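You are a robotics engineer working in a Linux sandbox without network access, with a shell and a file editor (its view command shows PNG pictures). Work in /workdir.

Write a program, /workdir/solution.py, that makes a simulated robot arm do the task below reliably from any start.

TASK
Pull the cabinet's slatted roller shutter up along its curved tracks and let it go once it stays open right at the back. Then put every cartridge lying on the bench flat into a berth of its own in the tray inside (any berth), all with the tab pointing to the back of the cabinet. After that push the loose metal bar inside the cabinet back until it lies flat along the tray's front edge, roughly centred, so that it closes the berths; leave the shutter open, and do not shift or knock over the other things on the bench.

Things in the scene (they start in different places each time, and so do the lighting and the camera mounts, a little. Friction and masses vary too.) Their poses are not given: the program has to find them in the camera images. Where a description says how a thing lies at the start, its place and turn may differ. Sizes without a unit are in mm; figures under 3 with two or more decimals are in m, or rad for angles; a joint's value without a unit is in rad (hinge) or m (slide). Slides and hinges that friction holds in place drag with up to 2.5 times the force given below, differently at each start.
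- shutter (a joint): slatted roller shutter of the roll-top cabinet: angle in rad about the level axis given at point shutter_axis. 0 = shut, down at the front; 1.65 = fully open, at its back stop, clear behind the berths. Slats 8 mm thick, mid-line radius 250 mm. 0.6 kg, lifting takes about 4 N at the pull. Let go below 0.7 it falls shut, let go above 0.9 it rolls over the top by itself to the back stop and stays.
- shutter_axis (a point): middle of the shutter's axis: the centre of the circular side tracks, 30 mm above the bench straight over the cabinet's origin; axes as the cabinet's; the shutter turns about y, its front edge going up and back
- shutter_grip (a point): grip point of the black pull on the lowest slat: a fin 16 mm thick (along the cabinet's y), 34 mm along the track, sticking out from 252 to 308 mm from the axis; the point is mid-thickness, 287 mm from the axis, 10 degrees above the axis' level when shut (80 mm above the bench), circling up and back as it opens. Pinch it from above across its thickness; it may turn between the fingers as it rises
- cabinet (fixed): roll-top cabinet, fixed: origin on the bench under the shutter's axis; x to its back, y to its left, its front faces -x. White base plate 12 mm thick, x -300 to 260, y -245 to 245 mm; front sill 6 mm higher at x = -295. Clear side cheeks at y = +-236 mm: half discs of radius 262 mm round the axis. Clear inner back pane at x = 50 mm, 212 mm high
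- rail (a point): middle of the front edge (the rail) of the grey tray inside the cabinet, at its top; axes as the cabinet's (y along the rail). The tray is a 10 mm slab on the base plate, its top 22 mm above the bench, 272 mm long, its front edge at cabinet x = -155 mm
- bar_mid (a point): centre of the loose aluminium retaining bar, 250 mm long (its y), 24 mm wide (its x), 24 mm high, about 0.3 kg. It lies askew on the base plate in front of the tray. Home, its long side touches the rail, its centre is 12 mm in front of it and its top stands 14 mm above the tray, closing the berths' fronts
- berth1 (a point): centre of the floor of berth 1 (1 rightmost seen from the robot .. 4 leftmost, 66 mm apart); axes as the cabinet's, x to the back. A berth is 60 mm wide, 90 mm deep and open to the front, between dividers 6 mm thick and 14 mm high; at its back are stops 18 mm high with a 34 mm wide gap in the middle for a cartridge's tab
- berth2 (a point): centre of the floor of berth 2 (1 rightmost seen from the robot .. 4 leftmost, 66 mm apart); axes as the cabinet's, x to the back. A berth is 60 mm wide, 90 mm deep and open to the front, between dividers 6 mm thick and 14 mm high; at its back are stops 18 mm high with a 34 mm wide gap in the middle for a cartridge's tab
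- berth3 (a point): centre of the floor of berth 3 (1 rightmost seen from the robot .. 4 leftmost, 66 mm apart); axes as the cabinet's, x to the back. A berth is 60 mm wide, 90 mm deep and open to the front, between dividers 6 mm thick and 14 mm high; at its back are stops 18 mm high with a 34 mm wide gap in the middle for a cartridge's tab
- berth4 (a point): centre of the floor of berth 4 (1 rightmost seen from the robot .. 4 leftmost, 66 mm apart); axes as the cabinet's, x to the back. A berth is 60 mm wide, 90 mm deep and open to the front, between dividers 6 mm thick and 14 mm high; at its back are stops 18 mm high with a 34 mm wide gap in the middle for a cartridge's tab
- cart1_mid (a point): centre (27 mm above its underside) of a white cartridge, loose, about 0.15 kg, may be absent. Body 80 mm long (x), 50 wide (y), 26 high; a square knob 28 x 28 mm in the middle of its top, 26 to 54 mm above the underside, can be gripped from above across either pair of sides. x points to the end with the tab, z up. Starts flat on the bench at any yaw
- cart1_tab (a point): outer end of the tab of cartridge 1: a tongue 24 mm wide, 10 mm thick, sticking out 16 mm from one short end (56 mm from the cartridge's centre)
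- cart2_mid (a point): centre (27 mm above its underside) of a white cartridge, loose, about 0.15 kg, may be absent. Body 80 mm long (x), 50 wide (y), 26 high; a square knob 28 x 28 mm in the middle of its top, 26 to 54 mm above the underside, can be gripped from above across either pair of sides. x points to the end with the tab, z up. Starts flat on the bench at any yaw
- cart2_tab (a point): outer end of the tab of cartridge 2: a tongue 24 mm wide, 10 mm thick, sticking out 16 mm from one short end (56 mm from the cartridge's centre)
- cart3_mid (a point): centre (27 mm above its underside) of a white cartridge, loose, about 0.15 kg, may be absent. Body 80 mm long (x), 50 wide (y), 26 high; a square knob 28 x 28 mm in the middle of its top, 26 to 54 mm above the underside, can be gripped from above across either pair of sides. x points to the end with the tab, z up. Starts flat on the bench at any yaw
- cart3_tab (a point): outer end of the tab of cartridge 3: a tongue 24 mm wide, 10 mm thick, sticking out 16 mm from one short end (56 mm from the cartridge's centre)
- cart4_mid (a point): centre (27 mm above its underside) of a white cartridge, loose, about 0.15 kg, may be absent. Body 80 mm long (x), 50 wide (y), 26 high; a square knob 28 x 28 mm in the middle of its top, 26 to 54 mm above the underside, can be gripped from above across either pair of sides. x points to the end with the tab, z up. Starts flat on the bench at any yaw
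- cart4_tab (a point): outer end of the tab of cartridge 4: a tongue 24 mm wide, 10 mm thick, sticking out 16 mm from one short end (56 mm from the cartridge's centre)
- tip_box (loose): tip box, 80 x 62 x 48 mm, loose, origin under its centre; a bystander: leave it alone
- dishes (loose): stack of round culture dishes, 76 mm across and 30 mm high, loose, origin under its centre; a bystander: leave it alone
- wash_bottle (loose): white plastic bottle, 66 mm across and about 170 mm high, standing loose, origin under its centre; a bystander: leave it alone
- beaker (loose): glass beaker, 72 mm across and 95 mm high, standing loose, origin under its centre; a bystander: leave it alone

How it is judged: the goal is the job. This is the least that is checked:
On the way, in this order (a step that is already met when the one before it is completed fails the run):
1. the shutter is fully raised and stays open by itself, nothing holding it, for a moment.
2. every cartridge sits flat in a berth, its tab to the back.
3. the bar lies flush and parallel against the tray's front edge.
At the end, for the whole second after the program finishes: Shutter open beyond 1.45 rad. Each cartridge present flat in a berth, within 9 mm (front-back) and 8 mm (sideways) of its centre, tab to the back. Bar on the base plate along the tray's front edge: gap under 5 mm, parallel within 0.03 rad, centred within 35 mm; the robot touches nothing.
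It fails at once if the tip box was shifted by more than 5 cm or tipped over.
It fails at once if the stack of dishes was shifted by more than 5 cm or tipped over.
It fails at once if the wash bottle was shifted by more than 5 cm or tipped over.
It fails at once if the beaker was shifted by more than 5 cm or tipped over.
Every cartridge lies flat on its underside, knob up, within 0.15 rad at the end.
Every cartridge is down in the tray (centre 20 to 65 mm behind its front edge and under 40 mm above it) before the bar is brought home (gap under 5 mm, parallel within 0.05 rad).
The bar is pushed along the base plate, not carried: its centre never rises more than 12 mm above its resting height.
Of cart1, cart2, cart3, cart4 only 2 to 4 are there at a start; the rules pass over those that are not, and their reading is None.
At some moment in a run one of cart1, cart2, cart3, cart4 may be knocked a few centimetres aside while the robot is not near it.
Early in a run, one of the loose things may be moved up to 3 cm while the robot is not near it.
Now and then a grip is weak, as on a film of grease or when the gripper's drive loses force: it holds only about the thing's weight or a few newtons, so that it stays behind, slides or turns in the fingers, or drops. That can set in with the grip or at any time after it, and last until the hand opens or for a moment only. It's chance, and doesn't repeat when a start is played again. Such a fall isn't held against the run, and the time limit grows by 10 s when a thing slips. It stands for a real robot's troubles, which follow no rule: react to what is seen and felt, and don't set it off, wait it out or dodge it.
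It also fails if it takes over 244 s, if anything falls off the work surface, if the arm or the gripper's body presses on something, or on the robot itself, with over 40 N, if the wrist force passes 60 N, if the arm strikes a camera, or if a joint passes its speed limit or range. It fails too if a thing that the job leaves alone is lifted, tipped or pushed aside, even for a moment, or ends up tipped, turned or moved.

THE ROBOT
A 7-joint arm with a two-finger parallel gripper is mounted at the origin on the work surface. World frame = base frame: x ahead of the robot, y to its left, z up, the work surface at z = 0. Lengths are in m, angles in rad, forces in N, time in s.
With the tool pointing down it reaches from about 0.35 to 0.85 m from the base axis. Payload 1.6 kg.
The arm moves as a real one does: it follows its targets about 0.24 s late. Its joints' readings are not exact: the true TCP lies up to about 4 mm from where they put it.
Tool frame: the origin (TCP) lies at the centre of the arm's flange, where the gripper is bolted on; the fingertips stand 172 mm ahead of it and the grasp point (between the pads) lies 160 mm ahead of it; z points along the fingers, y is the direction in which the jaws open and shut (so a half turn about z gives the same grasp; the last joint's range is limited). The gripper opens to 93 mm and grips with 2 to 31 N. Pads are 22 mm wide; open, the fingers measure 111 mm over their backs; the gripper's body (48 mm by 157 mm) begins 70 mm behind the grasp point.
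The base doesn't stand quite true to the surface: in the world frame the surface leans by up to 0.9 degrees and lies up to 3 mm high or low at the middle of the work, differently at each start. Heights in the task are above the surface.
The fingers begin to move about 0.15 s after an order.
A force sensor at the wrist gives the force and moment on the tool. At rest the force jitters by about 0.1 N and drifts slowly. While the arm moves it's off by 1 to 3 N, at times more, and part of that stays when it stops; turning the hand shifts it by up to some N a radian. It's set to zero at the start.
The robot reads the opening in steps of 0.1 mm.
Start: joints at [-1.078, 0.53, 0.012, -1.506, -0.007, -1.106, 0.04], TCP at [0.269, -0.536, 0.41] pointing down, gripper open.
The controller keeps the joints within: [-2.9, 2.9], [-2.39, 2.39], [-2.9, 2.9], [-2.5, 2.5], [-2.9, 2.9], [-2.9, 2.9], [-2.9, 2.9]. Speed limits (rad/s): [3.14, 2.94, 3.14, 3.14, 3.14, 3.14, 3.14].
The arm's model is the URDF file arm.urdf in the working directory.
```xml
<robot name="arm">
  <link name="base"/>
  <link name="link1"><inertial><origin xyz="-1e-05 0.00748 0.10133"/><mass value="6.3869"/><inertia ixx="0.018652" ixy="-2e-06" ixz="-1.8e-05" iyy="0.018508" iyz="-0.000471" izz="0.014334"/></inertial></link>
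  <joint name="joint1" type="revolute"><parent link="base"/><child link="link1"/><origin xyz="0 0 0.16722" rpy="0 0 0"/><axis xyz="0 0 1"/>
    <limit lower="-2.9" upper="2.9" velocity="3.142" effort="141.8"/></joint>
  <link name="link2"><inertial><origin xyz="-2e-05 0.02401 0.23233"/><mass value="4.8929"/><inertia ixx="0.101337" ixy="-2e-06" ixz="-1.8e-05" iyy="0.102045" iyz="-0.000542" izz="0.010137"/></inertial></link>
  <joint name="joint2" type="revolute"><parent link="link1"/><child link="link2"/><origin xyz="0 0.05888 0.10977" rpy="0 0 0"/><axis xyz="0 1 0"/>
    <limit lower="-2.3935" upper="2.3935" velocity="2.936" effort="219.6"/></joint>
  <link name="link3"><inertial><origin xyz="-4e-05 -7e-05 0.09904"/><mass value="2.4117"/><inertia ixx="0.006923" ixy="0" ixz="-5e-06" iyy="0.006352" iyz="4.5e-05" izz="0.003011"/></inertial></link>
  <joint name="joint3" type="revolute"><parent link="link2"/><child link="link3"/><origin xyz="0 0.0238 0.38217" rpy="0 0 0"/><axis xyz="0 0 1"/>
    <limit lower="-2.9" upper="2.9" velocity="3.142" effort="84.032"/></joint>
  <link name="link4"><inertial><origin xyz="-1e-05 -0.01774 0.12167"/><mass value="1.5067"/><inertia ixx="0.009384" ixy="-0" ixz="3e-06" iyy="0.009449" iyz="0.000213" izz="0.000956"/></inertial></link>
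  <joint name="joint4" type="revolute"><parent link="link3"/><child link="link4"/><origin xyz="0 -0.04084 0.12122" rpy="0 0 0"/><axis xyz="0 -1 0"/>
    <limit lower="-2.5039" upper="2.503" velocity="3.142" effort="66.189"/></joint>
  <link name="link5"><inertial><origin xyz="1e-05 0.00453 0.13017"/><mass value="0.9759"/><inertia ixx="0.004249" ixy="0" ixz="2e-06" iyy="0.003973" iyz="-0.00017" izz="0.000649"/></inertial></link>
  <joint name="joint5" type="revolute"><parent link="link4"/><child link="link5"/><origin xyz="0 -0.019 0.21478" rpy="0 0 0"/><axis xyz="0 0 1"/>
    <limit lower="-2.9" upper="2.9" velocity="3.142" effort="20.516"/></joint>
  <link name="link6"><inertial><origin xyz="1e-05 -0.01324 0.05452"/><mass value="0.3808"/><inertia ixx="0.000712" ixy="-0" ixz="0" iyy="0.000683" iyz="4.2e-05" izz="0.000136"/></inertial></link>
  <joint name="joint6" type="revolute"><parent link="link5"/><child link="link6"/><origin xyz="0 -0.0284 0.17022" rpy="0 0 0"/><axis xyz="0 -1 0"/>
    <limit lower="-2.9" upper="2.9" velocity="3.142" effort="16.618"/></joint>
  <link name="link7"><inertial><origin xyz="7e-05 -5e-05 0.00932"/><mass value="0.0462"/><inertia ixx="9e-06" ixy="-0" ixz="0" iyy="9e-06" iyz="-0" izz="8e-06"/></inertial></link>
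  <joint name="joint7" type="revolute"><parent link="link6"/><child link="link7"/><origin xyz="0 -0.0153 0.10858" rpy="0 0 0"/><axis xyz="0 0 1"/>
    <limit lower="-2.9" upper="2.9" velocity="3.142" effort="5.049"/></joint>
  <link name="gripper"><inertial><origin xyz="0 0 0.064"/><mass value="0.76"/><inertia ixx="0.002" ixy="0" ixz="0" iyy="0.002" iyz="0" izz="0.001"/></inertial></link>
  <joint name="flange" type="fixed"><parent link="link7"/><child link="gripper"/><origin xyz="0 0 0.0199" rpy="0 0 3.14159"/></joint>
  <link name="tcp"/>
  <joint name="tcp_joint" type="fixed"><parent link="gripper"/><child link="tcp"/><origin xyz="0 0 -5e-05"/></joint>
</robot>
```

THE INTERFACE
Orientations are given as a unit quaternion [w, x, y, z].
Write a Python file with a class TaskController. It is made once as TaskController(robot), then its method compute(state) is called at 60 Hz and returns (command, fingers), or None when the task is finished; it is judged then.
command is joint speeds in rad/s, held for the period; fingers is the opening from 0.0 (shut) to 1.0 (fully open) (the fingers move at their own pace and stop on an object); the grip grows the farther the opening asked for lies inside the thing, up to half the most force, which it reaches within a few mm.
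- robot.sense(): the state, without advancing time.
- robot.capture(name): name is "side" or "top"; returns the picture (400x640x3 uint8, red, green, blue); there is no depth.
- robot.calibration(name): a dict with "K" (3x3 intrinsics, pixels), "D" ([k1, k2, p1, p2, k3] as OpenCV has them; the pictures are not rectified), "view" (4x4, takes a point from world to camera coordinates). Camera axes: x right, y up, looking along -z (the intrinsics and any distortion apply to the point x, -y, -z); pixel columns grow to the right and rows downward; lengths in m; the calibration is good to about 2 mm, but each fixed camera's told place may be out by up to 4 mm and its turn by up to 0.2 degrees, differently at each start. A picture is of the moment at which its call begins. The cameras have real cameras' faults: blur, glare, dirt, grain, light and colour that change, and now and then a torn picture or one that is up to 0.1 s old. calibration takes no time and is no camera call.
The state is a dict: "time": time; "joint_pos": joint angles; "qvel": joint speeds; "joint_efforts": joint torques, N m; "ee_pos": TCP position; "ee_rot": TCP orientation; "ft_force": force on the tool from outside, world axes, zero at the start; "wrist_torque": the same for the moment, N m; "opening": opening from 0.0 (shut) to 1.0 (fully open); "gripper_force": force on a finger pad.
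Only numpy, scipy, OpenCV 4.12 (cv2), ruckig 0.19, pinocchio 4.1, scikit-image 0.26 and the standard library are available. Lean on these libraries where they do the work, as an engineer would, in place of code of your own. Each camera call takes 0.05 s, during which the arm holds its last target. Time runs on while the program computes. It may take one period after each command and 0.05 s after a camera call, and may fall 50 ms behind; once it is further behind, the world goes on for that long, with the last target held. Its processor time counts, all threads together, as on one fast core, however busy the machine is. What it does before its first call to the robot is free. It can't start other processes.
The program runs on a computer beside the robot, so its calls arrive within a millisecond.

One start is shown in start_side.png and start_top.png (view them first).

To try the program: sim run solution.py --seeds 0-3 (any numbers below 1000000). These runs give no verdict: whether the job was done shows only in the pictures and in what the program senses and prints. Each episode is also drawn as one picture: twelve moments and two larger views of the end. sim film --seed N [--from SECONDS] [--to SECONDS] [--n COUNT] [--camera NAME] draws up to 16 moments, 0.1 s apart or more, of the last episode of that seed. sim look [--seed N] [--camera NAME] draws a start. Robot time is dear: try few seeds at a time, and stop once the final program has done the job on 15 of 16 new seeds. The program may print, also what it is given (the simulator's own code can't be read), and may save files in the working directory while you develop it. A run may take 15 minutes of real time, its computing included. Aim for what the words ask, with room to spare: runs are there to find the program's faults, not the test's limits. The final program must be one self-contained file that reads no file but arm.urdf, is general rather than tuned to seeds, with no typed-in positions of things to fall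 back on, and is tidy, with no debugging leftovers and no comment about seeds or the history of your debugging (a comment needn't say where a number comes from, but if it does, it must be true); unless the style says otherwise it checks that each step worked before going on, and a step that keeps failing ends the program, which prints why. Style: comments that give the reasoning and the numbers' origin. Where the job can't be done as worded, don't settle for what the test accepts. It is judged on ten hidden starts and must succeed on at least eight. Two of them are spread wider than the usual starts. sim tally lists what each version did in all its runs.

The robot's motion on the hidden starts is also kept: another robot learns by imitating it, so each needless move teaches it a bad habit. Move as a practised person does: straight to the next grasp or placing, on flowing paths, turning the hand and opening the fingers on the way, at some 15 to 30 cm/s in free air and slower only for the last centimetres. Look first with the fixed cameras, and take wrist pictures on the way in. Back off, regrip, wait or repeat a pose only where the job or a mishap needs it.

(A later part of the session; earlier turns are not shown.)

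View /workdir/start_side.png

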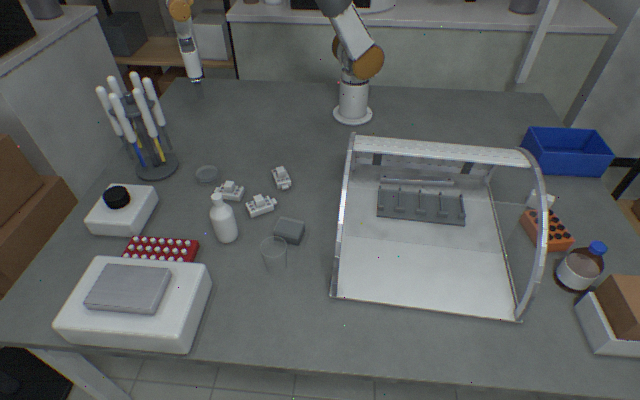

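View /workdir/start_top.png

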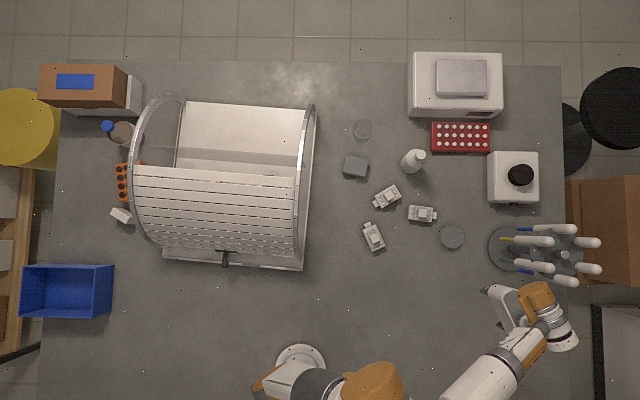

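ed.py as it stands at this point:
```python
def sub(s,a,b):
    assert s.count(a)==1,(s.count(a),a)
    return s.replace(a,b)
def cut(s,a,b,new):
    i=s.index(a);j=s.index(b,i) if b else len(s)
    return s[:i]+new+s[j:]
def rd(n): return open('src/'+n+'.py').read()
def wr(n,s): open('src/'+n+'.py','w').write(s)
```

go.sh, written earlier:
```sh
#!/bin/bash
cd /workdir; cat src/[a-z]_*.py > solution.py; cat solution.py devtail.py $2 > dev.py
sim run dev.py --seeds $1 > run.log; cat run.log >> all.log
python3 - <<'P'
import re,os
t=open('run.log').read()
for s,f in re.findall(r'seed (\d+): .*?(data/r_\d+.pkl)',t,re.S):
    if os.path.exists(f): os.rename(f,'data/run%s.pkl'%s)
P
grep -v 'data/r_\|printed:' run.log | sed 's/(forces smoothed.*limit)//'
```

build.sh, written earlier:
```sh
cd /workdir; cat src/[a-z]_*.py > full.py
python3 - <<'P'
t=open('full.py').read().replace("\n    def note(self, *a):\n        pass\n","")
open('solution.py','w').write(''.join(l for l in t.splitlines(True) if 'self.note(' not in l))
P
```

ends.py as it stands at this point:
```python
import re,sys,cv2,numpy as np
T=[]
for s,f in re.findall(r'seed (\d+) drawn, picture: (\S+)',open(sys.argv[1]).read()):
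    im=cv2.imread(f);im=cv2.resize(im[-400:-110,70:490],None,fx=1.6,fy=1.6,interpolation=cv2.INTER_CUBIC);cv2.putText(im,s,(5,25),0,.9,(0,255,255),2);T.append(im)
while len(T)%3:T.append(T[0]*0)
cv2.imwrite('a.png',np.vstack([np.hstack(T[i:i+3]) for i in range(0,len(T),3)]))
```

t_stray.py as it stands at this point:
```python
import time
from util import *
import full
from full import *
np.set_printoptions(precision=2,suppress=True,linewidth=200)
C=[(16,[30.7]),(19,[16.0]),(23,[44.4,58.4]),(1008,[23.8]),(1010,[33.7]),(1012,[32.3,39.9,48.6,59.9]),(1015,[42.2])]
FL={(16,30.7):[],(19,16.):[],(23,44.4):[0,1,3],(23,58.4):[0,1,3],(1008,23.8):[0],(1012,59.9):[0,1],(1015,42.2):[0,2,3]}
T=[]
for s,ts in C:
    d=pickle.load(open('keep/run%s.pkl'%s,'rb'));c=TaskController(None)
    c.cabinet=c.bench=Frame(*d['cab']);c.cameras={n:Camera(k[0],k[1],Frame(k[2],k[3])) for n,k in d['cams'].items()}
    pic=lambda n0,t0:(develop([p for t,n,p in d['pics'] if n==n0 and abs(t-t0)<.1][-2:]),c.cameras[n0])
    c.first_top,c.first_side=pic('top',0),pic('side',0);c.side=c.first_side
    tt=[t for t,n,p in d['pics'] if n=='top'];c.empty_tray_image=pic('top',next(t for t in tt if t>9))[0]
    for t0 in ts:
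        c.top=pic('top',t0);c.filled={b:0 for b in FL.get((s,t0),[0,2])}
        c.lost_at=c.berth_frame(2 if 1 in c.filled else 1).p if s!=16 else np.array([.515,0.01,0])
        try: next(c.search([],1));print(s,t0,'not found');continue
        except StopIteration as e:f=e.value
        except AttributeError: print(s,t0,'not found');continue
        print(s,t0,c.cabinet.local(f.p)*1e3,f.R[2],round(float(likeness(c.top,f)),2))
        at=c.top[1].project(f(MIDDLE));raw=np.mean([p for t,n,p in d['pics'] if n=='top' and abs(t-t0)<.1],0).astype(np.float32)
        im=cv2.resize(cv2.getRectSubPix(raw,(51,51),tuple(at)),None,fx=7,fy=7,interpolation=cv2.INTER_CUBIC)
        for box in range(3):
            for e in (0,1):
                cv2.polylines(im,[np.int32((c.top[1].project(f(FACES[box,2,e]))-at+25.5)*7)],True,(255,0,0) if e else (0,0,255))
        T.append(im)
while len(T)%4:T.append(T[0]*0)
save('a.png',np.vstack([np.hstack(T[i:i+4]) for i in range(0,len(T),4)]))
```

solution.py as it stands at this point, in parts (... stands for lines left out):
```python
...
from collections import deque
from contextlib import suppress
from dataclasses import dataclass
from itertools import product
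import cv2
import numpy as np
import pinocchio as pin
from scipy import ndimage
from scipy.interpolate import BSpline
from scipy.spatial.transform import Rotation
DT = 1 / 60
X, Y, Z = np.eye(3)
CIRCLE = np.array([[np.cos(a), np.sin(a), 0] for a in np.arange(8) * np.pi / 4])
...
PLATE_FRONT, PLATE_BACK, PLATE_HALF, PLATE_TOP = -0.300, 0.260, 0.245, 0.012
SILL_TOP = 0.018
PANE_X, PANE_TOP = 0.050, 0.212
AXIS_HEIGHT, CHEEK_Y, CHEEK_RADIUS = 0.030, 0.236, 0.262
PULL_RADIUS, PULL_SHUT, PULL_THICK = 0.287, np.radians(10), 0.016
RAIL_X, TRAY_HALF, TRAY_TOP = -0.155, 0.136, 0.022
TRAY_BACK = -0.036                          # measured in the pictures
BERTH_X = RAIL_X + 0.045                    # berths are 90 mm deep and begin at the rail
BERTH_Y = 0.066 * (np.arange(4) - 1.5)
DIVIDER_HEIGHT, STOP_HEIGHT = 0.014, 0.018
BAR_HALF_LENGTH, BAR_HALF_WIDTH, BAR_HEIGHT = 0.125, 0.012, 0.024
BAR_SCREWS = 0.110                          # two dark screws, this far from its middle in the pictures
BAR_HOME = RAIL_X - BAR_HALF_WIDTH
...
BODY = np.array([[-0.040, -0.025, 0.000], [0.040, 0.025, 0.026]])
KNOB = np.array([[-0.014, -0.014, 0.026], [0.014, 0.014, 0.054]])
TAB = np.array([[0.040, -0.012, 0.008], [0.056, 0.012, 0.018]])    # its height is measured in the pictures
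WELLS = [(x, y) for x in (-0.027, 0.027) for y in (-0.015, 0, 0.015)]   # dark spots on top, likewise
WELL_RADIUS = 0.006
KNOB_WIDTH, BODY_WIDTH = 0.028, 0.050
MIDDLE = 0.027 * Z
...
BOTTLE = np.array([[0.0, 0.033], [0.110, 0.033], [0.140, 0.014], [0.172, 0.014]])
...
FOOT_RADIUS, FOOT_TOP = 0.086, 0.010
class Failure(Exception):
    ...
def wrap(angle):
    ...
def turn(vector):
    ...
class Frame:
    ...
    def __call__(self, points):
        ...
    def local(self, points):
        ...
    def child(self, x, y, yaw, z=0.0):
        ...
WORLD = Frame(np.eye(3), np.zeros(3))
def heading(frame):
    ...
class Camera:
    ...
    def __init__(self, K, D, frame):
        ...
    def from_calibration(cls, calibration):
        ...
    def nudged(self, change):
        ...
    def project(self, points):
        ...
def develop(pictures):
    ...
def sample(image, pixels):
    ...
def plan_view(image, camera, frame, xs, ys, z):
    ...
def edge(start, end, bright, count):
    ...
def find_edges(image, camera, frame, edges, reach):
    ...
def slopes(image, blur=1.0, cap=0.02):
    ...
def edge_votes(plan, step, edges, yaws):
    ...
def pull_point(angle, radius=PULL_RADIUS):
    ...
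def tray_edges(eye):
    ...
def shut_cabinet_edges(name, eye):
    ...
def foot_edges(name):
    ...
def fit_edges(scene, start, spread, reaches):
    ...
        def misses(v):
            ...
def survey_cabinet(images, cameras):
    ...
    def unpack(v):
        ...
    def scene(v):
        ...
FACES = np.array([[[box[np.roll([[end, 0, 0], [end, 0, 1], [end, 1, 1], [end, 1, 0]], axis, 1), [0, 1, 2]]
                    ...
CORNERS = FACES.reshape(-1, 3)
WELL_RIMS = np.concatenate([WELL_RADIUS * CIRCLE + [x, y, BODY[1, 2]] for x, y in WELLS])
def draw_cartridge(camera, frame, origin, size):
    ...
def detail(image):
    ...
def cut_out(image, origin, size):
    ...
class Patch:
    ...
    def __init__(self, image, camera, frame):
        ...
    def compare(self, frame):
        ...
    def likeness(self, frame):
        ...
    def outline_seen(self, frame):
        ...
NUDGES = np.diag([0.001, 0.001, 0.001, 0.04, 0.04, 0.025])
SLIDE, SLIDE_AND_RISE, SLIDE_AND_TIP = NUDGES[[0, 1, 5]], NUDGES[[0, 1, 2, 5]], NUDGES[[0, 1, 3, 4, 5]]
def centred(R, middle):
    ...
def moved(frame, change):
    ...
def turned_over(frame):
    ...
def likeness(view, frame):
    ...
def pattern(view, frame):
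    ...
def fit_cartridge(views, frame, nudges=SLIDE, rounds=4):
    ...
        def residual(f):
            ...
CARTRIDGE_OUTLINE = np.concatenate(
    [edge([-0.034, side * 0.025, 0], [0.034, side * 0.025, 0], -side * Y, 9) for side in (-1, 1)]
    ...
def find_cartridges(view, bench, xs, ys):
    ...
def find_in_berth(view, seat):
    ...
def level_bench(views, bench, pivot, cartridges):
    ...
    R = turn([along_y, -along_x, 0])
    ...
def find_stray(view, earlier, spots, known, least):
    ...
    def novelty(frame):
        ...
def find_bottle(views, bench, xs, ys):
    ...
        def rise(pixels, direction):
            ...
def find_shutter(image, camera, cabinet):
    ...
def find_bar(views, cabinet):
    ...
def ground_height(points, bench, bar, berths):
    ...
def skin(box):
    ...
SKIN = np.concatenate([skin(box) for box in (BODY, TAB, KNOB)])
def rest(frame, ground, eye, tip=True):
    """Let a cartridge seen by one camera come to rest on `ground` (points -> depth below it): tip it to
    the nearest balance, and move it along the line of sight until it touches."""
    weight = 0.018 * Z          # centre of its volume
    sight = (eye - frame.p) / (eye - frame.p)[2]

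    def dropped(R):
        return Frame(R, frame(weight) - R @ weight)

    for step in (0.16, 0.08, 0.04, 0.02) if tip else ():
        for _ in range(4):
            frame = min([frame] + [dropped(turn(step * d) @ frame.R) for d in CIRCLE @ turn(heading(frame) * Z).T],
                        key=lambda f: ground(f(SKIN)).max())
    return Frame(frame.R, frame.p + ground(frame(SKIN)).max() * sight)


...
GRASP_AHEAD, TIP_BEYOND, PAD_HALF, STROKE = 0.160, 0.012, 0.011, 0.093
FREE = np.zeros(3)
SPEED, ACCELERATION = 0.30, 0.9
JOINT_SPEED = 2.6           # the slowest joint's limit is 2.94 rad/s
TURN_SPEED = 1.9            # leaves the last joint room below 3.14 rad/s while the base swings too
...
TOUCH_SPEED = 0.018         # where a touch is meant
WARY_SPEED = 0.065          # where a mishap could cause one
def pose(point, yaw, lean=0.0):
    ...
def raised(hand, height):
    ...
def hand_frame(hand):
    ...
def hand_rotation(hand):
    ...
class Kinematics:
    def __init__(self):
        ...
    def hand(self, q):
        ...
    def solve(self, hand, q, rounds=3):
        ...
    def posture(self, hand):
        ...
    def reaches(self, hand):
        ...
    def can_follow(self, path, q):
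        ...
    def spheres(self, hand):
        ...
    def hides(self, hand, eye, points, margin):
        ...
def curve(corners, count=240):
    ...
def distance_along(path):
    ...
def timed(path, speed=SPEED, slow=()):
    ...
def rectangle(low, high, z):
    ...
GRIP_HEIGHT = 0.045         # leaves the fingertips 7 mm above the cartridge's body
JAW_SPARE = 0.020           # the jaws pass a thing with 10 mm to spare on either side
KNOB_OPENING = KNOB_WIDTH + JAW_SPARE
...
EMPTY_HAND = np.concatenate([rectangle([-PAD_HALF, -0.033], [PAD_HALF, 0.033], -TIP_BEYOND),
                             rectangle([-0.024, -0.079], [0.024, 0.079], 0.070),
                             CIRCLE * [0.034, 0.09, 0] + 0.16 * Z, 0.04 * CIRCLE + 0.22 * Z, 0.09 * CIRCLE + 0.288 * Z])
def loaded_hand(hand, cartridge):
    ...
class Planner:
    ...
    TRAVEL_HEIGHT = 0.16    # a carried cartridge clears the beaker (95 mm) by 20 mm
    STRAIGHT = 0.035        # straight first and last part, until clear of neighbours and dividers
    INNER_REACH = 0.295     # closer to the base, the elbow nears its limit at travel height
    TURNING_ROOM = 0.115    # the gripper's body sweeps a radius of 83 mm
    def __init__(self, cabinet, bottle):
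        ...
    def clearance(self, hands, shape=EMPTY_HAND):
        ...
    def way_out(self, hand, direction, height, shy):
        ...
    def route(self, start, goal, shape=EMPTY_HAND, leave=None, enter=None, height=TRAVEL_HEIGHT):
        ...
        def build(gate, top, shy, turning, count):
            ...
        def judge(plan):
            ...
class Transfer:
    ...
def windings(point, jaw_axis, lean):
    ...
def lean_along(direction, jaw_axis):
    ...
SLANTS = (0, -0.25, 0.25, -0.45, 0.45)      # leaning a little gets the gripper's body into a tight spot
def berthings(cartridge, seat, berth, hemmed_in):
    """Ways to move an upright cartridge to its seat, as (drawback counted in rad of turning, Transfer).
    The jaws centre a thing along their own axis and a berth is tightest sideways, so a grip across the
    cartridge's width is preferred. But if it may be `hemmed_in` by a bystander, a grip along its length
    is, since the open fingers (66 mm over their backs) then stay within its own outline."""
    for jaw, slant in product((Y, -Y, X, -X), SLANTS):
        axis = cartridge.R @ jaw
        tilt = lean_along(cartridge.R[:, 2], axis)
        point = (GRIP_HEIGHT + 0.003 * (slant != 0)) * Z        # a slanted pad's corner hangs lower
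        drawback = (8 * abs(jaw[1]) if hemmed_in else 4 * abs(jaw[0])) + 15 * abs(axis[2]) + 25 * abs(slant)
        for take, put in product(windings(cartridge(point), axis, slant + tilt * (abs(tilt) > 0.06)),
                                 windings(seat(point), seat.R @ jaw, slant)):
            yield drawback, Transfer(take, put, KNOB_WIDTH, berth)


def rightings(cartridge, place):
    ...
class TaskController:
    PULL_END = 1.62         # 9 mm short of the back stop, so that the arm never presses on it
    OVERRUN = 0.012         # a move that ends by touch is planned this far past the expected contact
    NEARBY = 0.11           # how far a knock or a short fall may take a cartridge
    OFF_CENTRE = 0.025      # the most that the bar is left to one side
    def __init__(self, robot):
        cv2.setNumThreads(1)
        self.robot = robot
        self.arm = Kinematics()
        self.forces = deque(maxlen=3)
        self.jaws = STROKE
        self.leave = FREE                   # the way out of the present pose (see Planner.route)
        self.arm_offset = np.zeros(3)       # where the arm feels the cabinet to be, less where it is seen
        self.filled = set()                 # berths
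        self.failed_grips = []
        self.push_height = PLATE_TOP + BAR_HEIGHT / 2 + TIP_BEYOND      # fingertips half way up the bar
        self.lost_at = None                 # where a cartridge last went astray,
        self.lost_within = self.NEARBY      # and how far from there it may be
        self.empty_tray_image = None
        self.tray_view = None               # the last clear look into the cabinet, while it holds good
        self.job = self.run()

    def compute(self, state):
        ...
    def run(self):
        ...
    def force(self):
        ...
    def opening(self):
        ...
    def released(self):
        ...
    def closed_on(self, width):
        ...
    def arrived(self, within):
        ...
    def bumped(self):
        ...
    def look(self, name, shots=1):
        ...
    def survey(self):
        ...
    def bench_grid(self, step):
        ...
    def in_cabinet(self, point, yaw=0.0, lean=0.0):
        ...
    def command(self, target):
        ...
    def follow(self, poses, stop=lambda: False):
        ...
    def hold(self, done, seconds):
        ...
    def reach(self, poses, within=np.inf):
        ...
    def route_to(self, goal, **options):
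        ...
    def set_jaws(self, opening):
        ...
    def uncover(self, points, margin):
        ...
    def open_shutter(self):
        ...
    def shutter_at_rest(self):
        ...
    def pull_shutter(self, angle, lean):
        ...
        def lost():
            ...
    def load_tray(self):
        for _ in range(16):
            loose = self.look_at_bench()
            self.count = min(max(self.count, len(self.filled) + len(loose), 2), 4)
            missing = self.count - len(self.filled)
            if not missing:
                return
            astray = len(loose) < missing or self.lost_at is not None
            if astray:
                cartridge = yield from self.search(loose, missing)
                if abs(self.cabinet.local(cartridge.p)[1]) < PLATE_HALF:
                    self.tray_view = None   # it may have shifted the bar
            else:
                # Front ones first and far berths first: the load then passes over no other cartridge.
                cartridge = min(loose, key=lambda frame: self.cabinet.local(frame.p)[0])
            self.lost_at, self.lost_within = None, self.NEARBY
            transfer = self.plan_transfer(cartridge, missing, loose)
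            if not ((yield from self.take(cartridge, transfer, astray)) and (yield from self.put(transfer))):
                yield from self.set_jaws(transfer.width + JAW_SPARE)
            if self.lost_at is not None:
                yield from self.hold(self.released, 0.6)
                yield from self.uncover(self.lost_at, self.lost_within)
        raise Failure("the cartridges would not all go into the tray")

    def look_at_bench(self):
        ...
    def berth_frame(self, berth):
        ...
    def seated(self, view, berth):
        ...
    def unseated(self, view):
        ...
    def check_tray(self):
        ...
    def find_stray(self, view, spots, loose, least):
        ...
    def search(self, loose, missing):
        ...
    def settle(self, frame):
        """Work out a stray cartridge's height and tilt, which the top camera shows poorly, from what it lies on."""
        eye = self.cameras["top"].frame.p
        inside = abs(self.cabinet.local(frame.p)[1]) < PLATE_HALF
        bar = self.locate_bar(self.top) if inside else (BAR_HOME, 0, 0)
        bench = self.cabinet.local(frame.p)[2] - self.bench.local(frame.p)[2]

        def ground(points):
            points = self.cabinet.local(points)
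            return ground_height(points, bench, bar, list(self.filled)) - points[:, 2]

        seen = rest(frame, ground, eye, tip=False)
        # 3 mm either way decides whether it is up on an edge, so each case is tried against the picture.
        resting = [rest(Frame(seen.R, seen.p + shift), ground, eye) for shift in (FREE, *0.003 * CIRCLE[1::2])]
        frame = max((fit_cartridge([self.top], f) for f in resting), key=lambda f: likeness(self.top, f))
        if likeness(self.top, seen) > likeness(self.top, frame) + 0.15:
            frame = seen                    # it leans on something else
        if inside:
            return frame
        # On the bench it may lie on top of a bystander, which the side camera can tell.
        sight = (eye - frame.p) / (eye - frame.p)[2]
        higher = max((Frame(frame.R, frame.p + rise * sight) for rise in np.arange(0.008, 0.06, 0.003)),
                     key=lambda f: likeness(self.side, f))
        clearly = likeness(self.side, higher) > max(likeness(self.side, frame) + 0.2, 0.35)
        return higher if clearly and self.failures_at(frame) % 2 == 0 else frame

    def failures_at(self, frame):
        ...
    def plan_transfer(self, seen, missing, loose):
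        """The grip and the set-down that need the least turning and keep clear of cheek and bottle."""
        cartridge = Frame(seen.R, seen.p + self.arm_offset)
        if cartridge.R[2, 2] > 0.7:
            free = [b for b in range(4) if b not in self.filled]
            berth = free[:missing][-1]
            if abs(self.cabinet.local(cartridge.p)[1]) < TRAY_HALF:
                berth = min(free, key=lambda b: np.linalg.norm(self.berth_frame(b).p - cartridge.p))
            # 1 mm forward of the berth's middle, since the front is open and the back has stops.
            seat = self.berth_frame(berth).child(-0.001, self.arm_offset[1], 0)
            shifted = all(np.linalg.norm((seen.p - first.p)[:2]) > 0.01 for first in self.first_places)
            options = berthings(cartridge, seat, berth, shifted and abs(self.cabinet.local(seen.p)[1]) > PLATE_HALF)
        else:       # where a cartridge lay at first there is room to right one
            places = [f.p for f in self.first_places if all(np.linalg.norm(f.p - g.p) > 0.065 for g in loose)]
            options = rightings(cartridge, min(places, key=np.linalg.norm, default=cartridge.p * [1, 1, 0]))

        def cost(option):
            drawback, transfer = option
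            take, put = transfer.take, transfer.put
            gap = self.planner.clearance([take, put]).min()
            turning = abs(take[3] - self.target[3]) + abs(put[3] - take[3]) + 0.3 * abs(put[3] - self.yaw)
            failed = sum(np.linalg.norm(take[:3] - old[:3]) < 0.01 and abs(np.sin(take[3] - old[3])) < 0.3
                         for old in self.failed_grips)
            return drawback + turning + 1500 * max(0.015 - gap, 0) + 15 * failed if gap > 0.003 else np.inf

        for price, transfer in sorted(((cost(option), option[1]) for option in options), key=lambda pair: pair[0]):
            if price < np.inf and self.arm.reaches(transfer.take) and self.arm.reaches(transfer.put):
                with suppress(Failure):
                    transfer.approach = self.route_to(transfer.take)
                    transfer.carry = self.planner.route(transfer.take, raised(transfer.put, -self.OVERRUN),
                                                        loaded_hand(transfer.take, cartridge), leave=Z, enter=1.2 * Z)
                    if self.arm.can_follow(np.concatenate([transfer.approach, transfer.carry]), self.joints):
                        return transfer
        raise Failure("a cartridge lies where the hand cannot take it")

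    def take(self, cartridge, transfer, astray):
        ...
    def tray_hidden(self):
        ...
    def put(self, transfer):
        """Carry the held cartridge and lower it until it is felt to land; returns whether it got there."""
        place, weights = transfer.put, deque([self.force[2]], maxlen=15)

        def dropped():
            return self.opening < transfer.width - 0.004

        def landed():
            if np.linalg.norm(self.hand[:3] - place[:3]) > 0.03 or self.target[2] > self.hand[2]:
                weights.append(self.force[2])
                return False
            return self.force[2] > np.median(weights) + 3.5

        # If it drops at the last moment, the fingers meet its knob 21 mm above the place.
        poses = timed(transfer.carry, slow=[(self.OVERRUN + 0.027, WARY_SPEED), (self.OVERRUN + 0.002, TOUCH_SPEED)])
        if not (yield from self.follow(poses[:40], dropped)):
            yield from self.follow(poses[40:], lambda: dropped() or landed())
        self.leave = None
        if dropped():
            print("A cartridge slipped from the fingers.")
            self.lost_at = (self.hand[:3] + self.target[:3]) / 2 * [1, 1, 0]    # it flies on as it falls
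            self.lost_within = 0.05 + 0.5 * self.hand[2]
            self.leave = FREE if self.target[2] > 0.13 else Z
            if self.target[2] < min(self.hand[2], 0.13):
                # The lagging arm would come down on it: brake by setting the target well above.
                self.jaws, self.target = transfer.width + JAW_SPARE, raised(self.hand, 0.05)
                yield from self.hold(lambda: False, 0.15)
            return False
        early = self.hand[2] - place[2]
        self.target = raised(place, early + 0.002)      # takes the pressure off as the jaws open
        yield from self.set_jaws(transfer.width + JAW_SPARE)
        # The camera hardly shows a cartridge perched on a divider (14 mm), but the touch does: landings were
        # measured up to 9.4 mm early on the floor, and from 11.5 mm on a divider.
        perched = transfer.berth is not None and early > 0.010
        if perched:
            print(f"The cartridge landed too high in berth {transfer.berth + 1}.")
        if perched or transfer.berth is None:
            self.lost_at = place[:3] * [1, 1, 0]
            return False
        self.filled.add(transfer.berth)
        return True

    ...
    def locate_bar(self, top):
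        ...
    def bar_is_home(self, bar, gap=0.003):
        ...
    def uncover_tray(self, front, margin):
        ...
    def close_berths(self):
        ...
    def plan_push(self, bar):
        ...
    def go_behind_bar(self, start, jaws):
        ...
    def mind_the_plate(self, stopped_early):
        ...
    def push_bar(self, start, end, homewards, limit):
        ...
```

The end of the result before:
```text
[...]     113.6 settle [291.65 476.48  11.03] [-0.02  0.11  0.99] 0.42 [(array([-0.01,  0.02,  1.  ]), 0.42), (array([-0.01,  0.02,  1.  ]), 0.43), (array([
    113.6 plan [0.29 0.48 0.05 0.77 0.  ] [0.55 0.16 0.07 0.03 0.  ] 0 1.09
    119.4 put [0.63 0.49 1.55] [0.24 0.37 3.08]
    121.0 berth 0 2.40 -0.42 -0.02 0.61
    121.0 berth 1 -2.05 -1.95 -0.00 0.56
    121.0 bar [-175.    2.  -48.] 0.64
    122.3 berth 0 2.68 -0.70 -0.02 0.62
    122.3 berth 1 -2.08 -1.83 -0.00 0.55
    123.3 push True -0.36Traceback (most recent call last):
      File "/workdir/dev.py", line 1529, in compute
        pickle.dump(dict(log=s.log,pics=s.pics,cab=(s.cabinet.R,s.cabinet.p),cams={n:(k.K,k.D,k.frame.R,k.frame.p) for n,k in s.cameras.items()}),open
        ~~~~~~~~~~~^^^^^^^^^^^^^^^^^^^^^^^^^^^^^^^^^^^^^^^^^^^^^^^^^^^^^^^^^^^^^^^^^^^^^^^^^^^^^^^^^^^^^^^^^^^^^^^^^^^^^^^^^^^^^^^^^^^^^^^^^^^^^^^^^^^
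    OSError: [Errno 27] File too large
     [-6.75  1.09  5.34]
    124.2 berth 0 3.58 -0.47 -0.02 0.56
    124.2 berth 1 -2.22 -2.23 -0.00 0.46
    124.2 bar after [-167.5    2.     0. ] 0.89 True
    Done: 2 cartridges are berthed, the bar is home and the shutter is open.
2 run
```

```bash
cd /workdir && sim film --seed 3005 --from 28 --to 37 --n 16 --camera side; ls -t pics | head -1 | xargs -I{} cp pics/{} a.png; for t in 28.4 30.0 31.5 34.6 35.2 36.0; do sim film --seed 3005 --from $t --to $t --n 1 --camera side; done > fl.log; python3 - <<'P'
import cv2,re,numpy as np
I=[cv2.imread(f) for f in re.findall(r'picture: (\S+)',open('/workdir/fl.log').read())];print([i.shape for i in I])
I=[cv2.resize(i[60:300,240:560],None,fx=2,fy=2,interpolation=cv2.INTER_CUBIC) for i in I]
cv2.imwrite('/workdir/b.png',np.vstack([np.hstack(I[:3]),np.hstack(I[3:])]))
P
```

View /workdir/a.png

View /workdir/b.png

```text
picture: /workdir/pics/part_6_3005.png
[(450, 1200, 3), (450, 1200, 3), (450, 1200, 3), (450, 1200, 3), (450, 1200, 3), (450, 1200, 3)]
```

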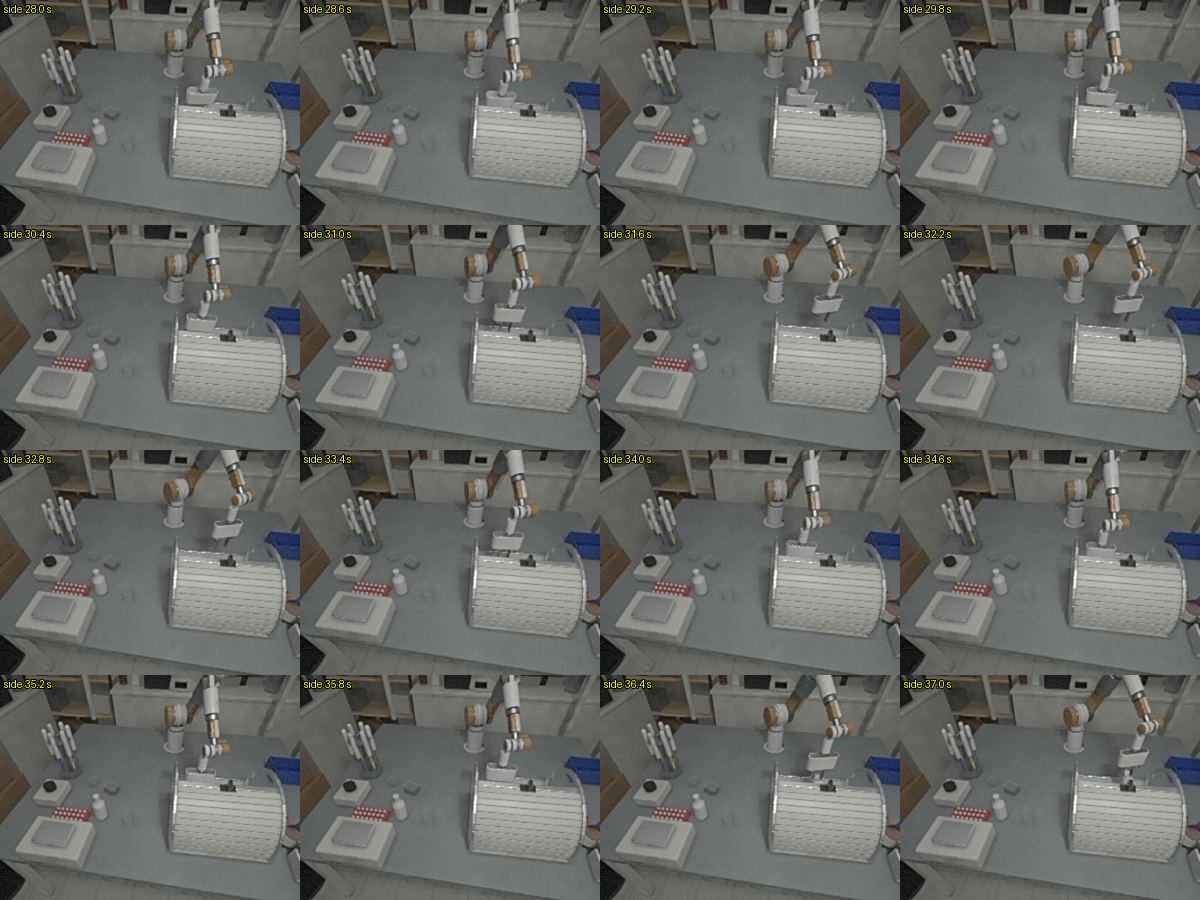

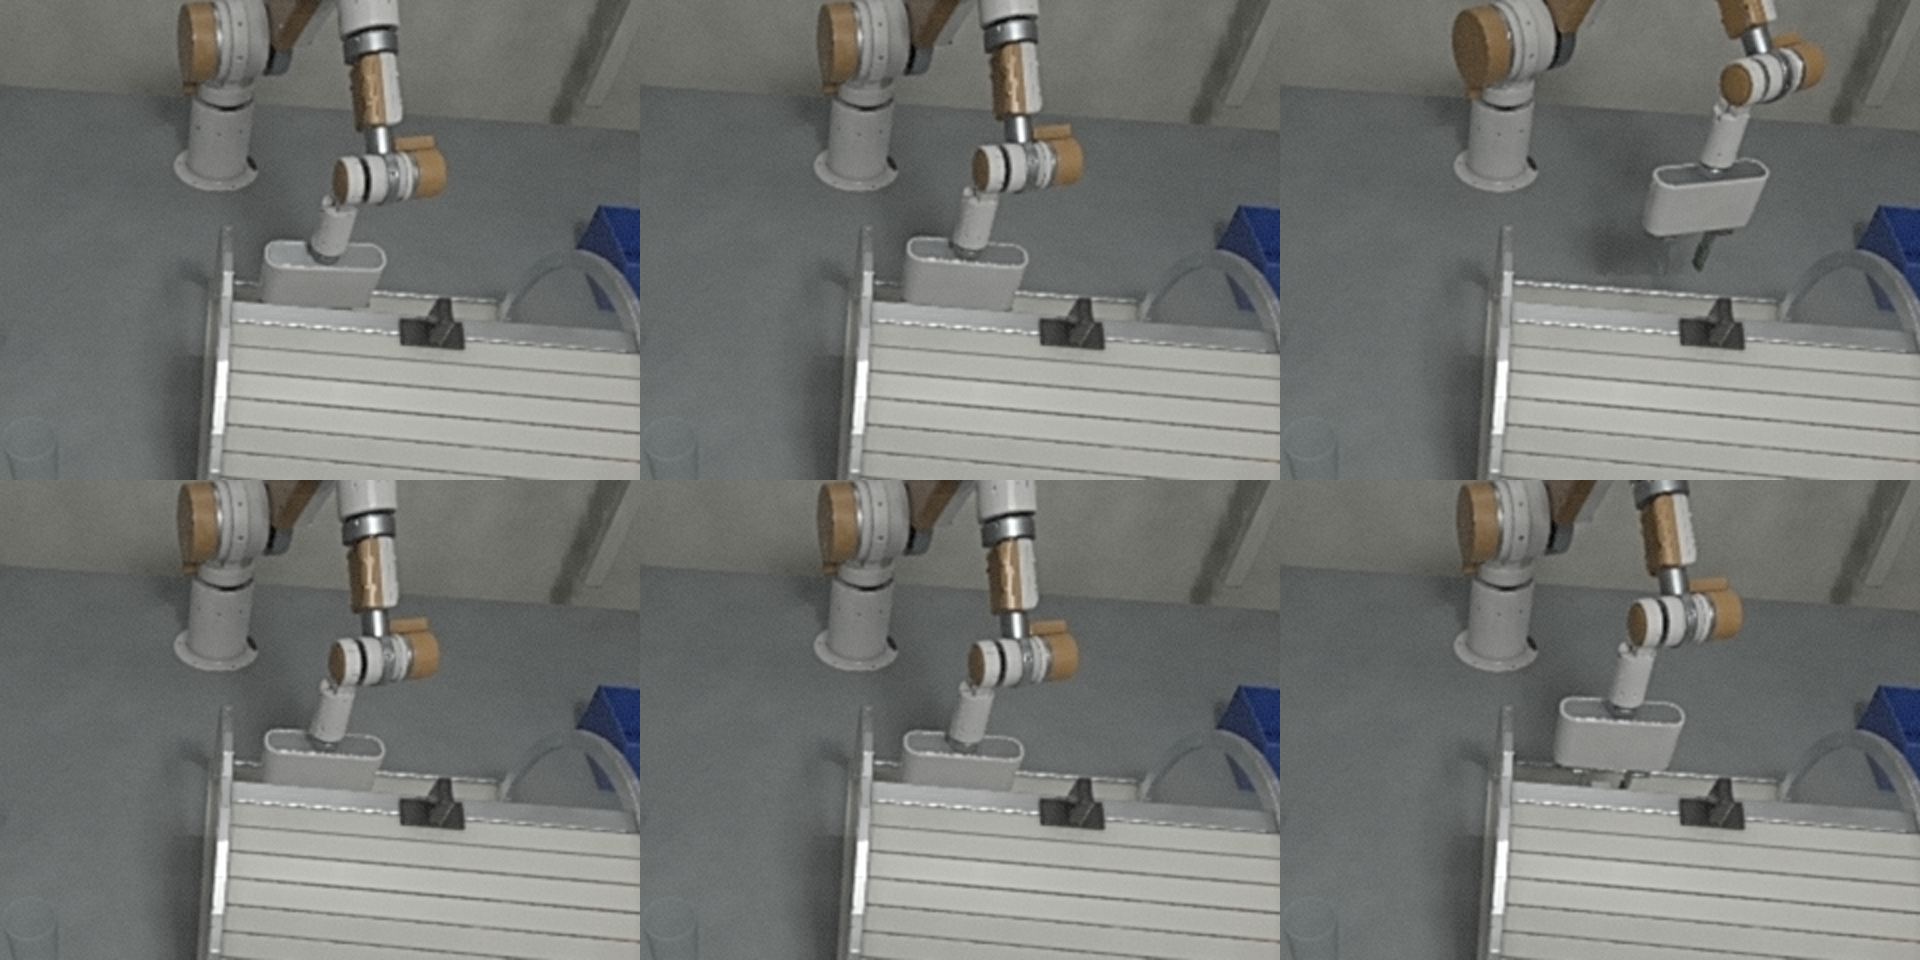

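```bash
cd /workdir && python3 - <<'P'
from ed import *
s=rd('f_job')
s=sub(s,'''                yield from self.set_jaws(transfer.width + JAW_SPARE)
            if self.lost_at''','''                # The fingers may have been pried open round something wider than was meant.
                wedged = self.opening + 0.014 if self.state["gripper_force"] > 1 else 0
                yield from self.set_jaws(np.clip(wedged, transfer.width + JAW_SPARE, STROKE))
            if self.lost_at''')
s=sub(s,'''        eye = self.cameras["top"].frame.p
        inside = abs''','''        eye = self.cameras["top"].frame.p
        sight = (eye - frame.p) / (eye - frame.p)[2]
        # One that is seen upright between two dividers has only slid along its berth's floor.
        x, y, _ = self.cabinet.local(frame.p + (TRAY_TOP - self.cabinet.local(frame.p)[2]) * sight)
        if frame.R[2, 2] > 0.9 and abs(y) < TRAY_HALF:
            flat = fit_cartridge([self.top], self.cabinet.child(x, y, heading(frame) - self.yaw, TRAY_TOP))
            x, y, _ = self.cabinet.local(flat.p)
            if (RAIL_X < x < BERTH_X + 0.007 and np.abs(y - BERTH_Y).min() < 0.008
                    and abs(np.sin(heading(flat) - self.yaw)) < 0.2):
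                self.note('slid', x * 1e3, y * 1e3)
                return flat
        inside = abs''')
s=sub(s,'''        sight = (eye - frame.p) / (eye - frame.p)[2]
        higher''','''        higher''')
wr('f_job',s)
P
bash build.sh; python3 t_stray.py; ./go.sh 3005,1008 | grep -v 'drawn\|loose\|bar \[' | cut -c1-130; ./go.sh 111,156 inject7.py | grep -v 'drawn\|loose\|bar \[' | cut -c1-130
```

```text
16 30.7 [-167.08 -104.14   60.64] [-0.02  1.    0.03] 0.49
19 16.0 not found
23 44.4 not found
23 58.4 not found
1008 23.8 not found
1010 33.7 not found
1012 32.3 not found
1012 39.9 not found
1012 48.6 not found
1012 59.9 not found
1015 42.2 not found
seed 3005: ran (36.67 s, 0.73 s of it while the program computed)
  peaks : {'wrist_N': 21.31, 'joint_speed': 0.61}
    0.0 survey [0.66 0.27 0.  ] 0.03 2 [-0.43 -0.62]
    7.0 plan [ 0.43 -0.13  0.05  1.    0.  ] [0.55 0.23 0.07 0.03 0.  ] 1 2.17
    14.0 put [ 0.71 -0.03  1.79] [-0.32 -1.76  3.21]
    14.0 plan [ 0.57 -0.08  0.04  1.69  0.  ] [0.55 0.16 0.07 0.03 0.  ] 0 3.50
    17.5 berth 1 -2.63 -1.73 0.00 0.57
    21.4 put [0.74 0.12 0.75] [ 0.07 -1.31  2.57]
    23.3 berth 0 -1.40 -1.04 -0.02 0.57
    23.3 berth 1 -2.18 -1.98 -0.01 0.54
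    24.9 push True -0.40 [-6.39 -0.25  6.61]
    25.8 berth 0 -15.00 -6.05 0.01 0.49
    25.8 berth 1 -2.10 -2.02 -0.01 0.55
    25.8 berth 0 -15.08 -6.02 0.01 0.50
    25.8 berth 1 -2.14 -2.00 -0.01 0.55
    The cartridge in berth 1 is not seated.
    25.8 bar after [-173.5    2.   -48. ] 0.88 True
    25.8 pattern 0.14
    25.8 slid -125.19 -105.10
    25.8 plan [0.53 0.16 0.07 0.06 0.  ] [0.55 0.16 0.07 0.03 0.  ] 0 0.17
    30.4 put [ 0.48 -0.04  0.81] [-0.64 -0.54  3.68]
    32.0 berth 0 0.46 -0.83 -0.03 0.59
    32.0 berth 1 -2.19 -1.92 -0.01 0.54
    33.3 berth 0 0.09 -1.00 -0.02 0.62
    33.3 berth 1 -2.30 -1.82 -0.01 0.52
    34.3 push True -0.36 [-6.48  1.96  5.92]
    35.2 berth 0 1.43 -1.21 -0.02 0.56
    35.2 berth 1 -2.53 -2.61 0.01 0.43
    35.2 bar after [-167.5    2.     0. ] 0.90 True
    Done: 2 cartridges are berthed, the bar is home and the shutter is open.
seed 1008: ran (36.93 s, 0.77 s of it while the program computed)
  peaks : {'wrist_N': 20.83, 'joint_speed': 0.44}
    0.0 survey [0.67 0.22 0.  ] 0.08 2 [-2.09 -1.57]
    6.7 plan [ 0.45 -0.39  0.04  0.7   0.  ] [0.57 0.18 0.07 0.08 0.  ] 1 1.27
    14.6 put [ 0.19 -0.41  3.23] [-2.03 -0.85  6.8 ]
    14.6 plan [ 0.49 -0.16  0.05  0.21  0.  ] [0.57 0.11 0.07 3.22 0.  ] 0 4.14
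    17.9 berth 1 0 0 0 0
    17.9 berth 1 0 0 0 0
    The cartridge in berth 2 is not seated.
    18.6 pattern 0.12
    18.6 slid -149.36 -37.95
    18.6 plan [0.53 0.17 0.07 0.15 0.  ] [0.57 0.18 0.07 0.08 0.  ] 1 0.16
    24.1 put [ 0.16 -0.11  1.28] [-1.05 -0.45  3.77]
    24.1 plan [ 0.49 -0.15  0.05  0.21  0.  ] [0.57 0.11 0.07 3.22 0.  ] 0 4.14
    27.3 berth 1 -2.08 -1.39 -0.00 0.47
    31.1 put [ 0.09 -0.22  2.65] [-1.14 -0.58  3.57]
    33.0 berth 0 -3.35 -1.13 0.00 0.58
    33.0 berth 1 -0.84 -1.45 -0.00 0.47
    34.6 push True -1.56 [-6.32 -0.22  6.35]
    35.5 berth 0 -3.29 -1.28 0.00 0.55
    35.5 berth 1 -0.74 -1.55 -0.00 0.46
    35.5 bar after [-167.5    5.     0. ] 0.93 True
    Done: 2 cartridges are berthed, the bar is home and the shutter is open.
2 run
seed 111: ran (59.31 s, 2.88 s of it while the program computed)
  peaks : {'wrist_N': 29.56, 'joint_speed': 0.74}
    0.0 survey [ 0.65  0.23 -0.  ] 0.02 3 [-1.52 -1.75 -1.85]
    6.9 plan [ 0.46 -0.14  0.05  0.2   0.  ] [0.54 0.26 0.07 0.02 0.  ] 2 0.38
    INJECT sideways error
    13.9 put [ 0.6  -0.4  13.35] [-0.88 -0.85  3.82]
    The cartridge landed too high in berth 3.
    15.4 pattern 0.10
    15.4 settle [544.79 274.56  30.91] [0.02 0.31 0.95] 0.71 [(array([-0.01,  0.27,  0.96]), 0.71), (array([-0.01,  0.31,  0.95]),
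    15.4 plan [0.54 0.26 0.07 0.01 0.  ] [0.54 0.26 0.07 0.02 0.  ] 2 4.85
    The fingers did not close squarely on the cartridge.
    The hand met something on its way.
    20.8 pattern 0.08
    20.8 settle [545.58 273.59  32.86] [0.04 0.33 0.94] 0.68 [(array([-0.01,  0.28,  0.96]), 0.72), (array([-0.01,  0.29,  0.96]),
    20.8 plan [0.55 0.26 0.07 1.58 0.28] [0.54 0.26 0.07 1.59 0.  ] 2 5.97
    26.3 put [0.6  0.49 0.45] [-1.22 -0.01  2.79]
    26.3 plan [ 0.46 -0.33  0.05  1.29  0.  ] [ 0.54  0.2   0.07 -1.55  0.  ] 1 3.67
    30.2 berth 2 -0.68 -1.74 0.00 0.53
    INJECT sideways error
    34.1 put [ 0.96  0.22 12.52] [-0.97  1.78  4.65]
    The cartridge landed too high in berth 2.
    35.6 pattern 0.14
    35.6 slid -108.77 -37.47
    35.6 plan [0.55 0.19 0.07 0.02 0.  ] [0.54 0.2  0.07 0.02 0.  ] 1 1.37
    The fingers did not close squarely on the cartridge.
    40.3 pattern 0.14
    40.3 slid -108.81 -38.20
    40.3 plan [0.55 0.19 0.07 1.59 0.  ] [0.54 0.2  0.07 1.59 0.  ] 1 5.88
    44.8 put [ 0.25 -0.12  4.21] [-1.48 -1.13  5.56]
    44.8 plan [ 0.59 -0.4   0.05  0.45  0.  ] [0.55 0.13 0.07 3.16 0.  ] 0 4.81
    48.8 berth 1 -0.16 -0.41 -0.01 0.47
    48.8 berth 2 -0.98 -2.11 0.03 0.42
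    53.5 put [ 0.66  0.17 -2.28] [-0.93  0.57  3.85]
    55.3 berth 0 -0.05 -0.57 -0.01 0.56
    55.3 berth 1 0.29 0.06 -0.01 0.47
    55.3 berth 2 -1.07 -2.09 0.03 0.45
    56.9 push True -0.26 [-7.19  1.68  7.12]
    57.8 berth 0 0.10 -0.47 -0.02 0.51
    57.8 berth 1 0.39 -0.12 -0.01 0.49
    57.8 berth 2 -1.16 -1.71 0.02 0.42
    57.8 bar after [-167.5   -5.5  -16. ] 0.87 True
    Done: 3 cartridges are berthed, the bar is home and the shutter is open.
seed 156: ran (48.31 s, 1.61 s of it while the program computed)
  peaks : {'wrist_N': 43.37, 'joint_speed': 0.68}
    0.0 survey [ 0.68  0.12 -0.  ] -0.07 2 [0.47 0.37]
    6.7 plan [ 0.49 -0.29  0.05 -2.09  0.  ] [ 0.57  0.09  0.07 -0.07  0.  ] 1 4.06
    INJECT sideways error
    13.8 put [ 0.48 -1.15 13.59] [-0.8  -1.56 10.47]
    The cartridge landed too high in berth 2.
    15.3 pattern 0.16
    15.3 slid -108.27 -26.46
    15.3 plan [ 0.58  0.1   0.07 -0.07  0.  ] [ 0.57  0.09  0.07 -0.07  0.  ] 1 0.40
    The hand met something on its way.
    18.9 pattern 0.15
    18.9 slid -108.16 -26.74
    18.9 plan [0.58 0.1  0.07 1.5  0.  ] [0.57 0.09 0.07 1.5  0.  ] 1 5.78
    23.2 put [-0.09  0.06  4.33] [-1.38  0.84  3.03]
    23.2 plan [ 0.62 -0.23  0.05  2.35  0.  ] [0.57 0.03 0.07 1.5  0.  ] 0 2.27
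    26.7 berth 1 -1.83 1.64 0.00 0.66
    INJECT sideways error
    30.4 put [ 0.53 -0.03 13.27] [-1.72  1.15  4.33]
    The cartridge landed too high in berth 1.
    32.0 pattern 0.14
    32.0 slid -109.79 -105.35
    32.0 plan [ 0.57  0.02  0.07 -0.08  0.  ] [ 0.57  0.03  0.07 -0.07  0.  ] 0 1.93
    The hand met something on its way.
    36.2 pattern 0.14
    36.2 slid -110.66 -105.64
    36.2 plan [0.57 0.02 0.07 1.49 0.  ] [0.57 0.03 0.07 1.5  0.  ] 0 6.05
    The hand met something on its way.
    40.8 put [ 0.02 -0.25  8.35] [-1.65 -1.22  6.78]
    42.5 berth 0 -2.13 -3.19 -0.01 0.55
    42.5 berth 1 -1.95 1.65 0.00 0.65
    44.4 berth 0 -2.21 -3.21 -0.01 0.55
    44.4 berth 1 -1.92 1.55 0.01 0.66
    46.0 push True -0.40 [-5.57  2.62  4.72]
    46.9 berth 0 -1.69 -3.16 -0.01 0.52
    46.9 berth 1 -1.93 1.38 0.01 0.63
    46.9 bar after [-167.5    2.     0. ] 0.72 True
    Done: 2 cartridges are berthed, the bar is home and the shutter is open.
2 run
```

```bash
cd /workdir && python3 - <<'P'
from ed import *
s=rd('f_job')
s=sub(s,'''But if it may be `hemmed_in` by a bystander, a grip along its length
    is, since the open fingers (66 mm over their backs) then stay within its own outline."""''','''A `lengthwise` grip keeps the open fingers (66 mm over their backs)
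    within its outline, clear of whatever it lies against, and also suits one that is tipped sideways."""''')
s=s.replace('hemmed_in','lengthwise')
s=sub(s,'''            options = berthings(cartridge, seat, berth, shifted and abs(self.cabinet.local(seen.p)[1]) > PLATE_HALF)
''','''            on_bench = abs(self.cabinet.local(seen.p)[1]) > PLATE_HALF
            options = berthings(cartridge, seat, berth, lengthwise=shifted if on_bench else self.perched)
''')
s=sub(s,'''        perched = transfer.berth is not None and early > 0.010
        if perched:''','''        self.perched = transfer.berth is not None and early > 0.010
        if self.perched:''')
s=sub(s,'if perched or transfer','if self.perched or transfer')
s=sub(s,'''        self.failed_grips = []
''','''        self.failed_grips = []
        self.perched = False                # whether the last cartridge was felt to land on an edge
''')
wr('f_job',s)
P
bash build.sh; sed -i 's/c.side=c.first_side/c.side=c.first_side;c.yaw=heading(c.cabinet)/' t_stray.py; python3 t_stray.py; ./go.sh 156 inject7.py | grep -v 'drawn\|loose\|bar \[' | cut -c1-130
```

```text
16 30.7 [-167.08 -104.14   60.64] [-0.02  1.    0.03] 0.49
19 16.0 [-114.43  -31.66   22.  ] [-0.  0.  1.] 0.56
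23 44.4 [-114.11   32.28   21.99] [ 0. -0.  1.] 0.53
23 58.4 [-114.07   32.27   21.98] [ 0. -0.  1.] 0.5
1008 23.8 [-149.04  -38.3    22.01] [0. 0. 1.] 0.44
1010 33.7 [-151.81  -30.2    22.06] [0.17 0.   0.99] 0.41
1012 32.3 [-162.08  -31.33   24.8 ] [0.18 0.18 0.97] 0.47
1012 39.9 [-112.45  -32.72   21.96] [-0.01 -0.01  1.  ] 0.58
1012 48.6 [-109.61  -16.64   30.25] [0.   0.3  0.95] 0.64
1012 59.9 [-112.7    32.52   22.  ] [-0.01 -0.01  1.  ] 0.52
1015 42.2 [-112.74  -39.8    21.99] [0.   0.01 1.  ] 0.46
seed 156: ran (40.03 s, 0.94 s of it while the program computed)
  peaks : {'wrist_N': 32.78, 'joint_speed': 0.68}
    0.0 survey [ 0.68  0.12 -0.  ] -0.07 2 [0.47 0.37]
    6.7 plan [ 0.49 -0.29  0.05 -2.08  0.  ] [ 0.57  0.09  0.07 -0.07  0.  ] 1 4.06
    INJECT sideways error
    13.8 put [ 0.48 -1.15 13.59] [-0.81 -1.67 10.29]
    The cartridge landed too high in berth 2.
    15.4 pattern 0.14
    15.4 slid -108.42 -26.24
    15.4 plan [0.57 0.1  0.07 1.5  0.  ] [0.57 0.09 0.07 1.5  0.  ] 1 1.78
    19.5 put [-0.09  0.24  4.35] [-1.26  1.17  3.87]
    19.6 plan [ 0.62 -0.23  0.05  2.35  0.  ] [0.57 0.03 0.07 1.5  0.  ] 0 2.27
    23.1 berth 1 -1.68 1.75 0.00 0.67
    INJECT sideways error
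    26.7 put [ 0.53 -0.03 13.28] [-1.52  1.38  3.9 ]
    The cartridge landed too high in berth 1.
    28.4 pattern 0.13
    28.4 slid -109.75 -105.14
    28.4 plan [0.57 0.02 0.07 1.49 0.  ] [0.57 0.03 0.07 1.5  0.  ] 0 0.83
    32.6 put [-0.1  -0.23  4.44] [-1.19 -0.64  4.85]
    34.3 berth 0 4.61 -2.66 -0.01 0.62
    34.3 berth 1 -1.98 1.70 -0.00 0.65
    36.1 berth 0 4.65 -2.52 -0.01 0.63
    36.1 berth 1 -1.94 1.70 0.00 0.66
    37.7 push True -0.39 [-6.33  2.38  5.05]
    38.6 berth 0 4.64 -2.61 -0.01 0.64
    38.6 berth 1 -1.78 1.46 0.00 0.63
    38.6 bar after [-167.5    2.     0. ] 0.73 True
    Done: 2 cartridges are berthed, the bar is home and the shutter is open.
1 run
```

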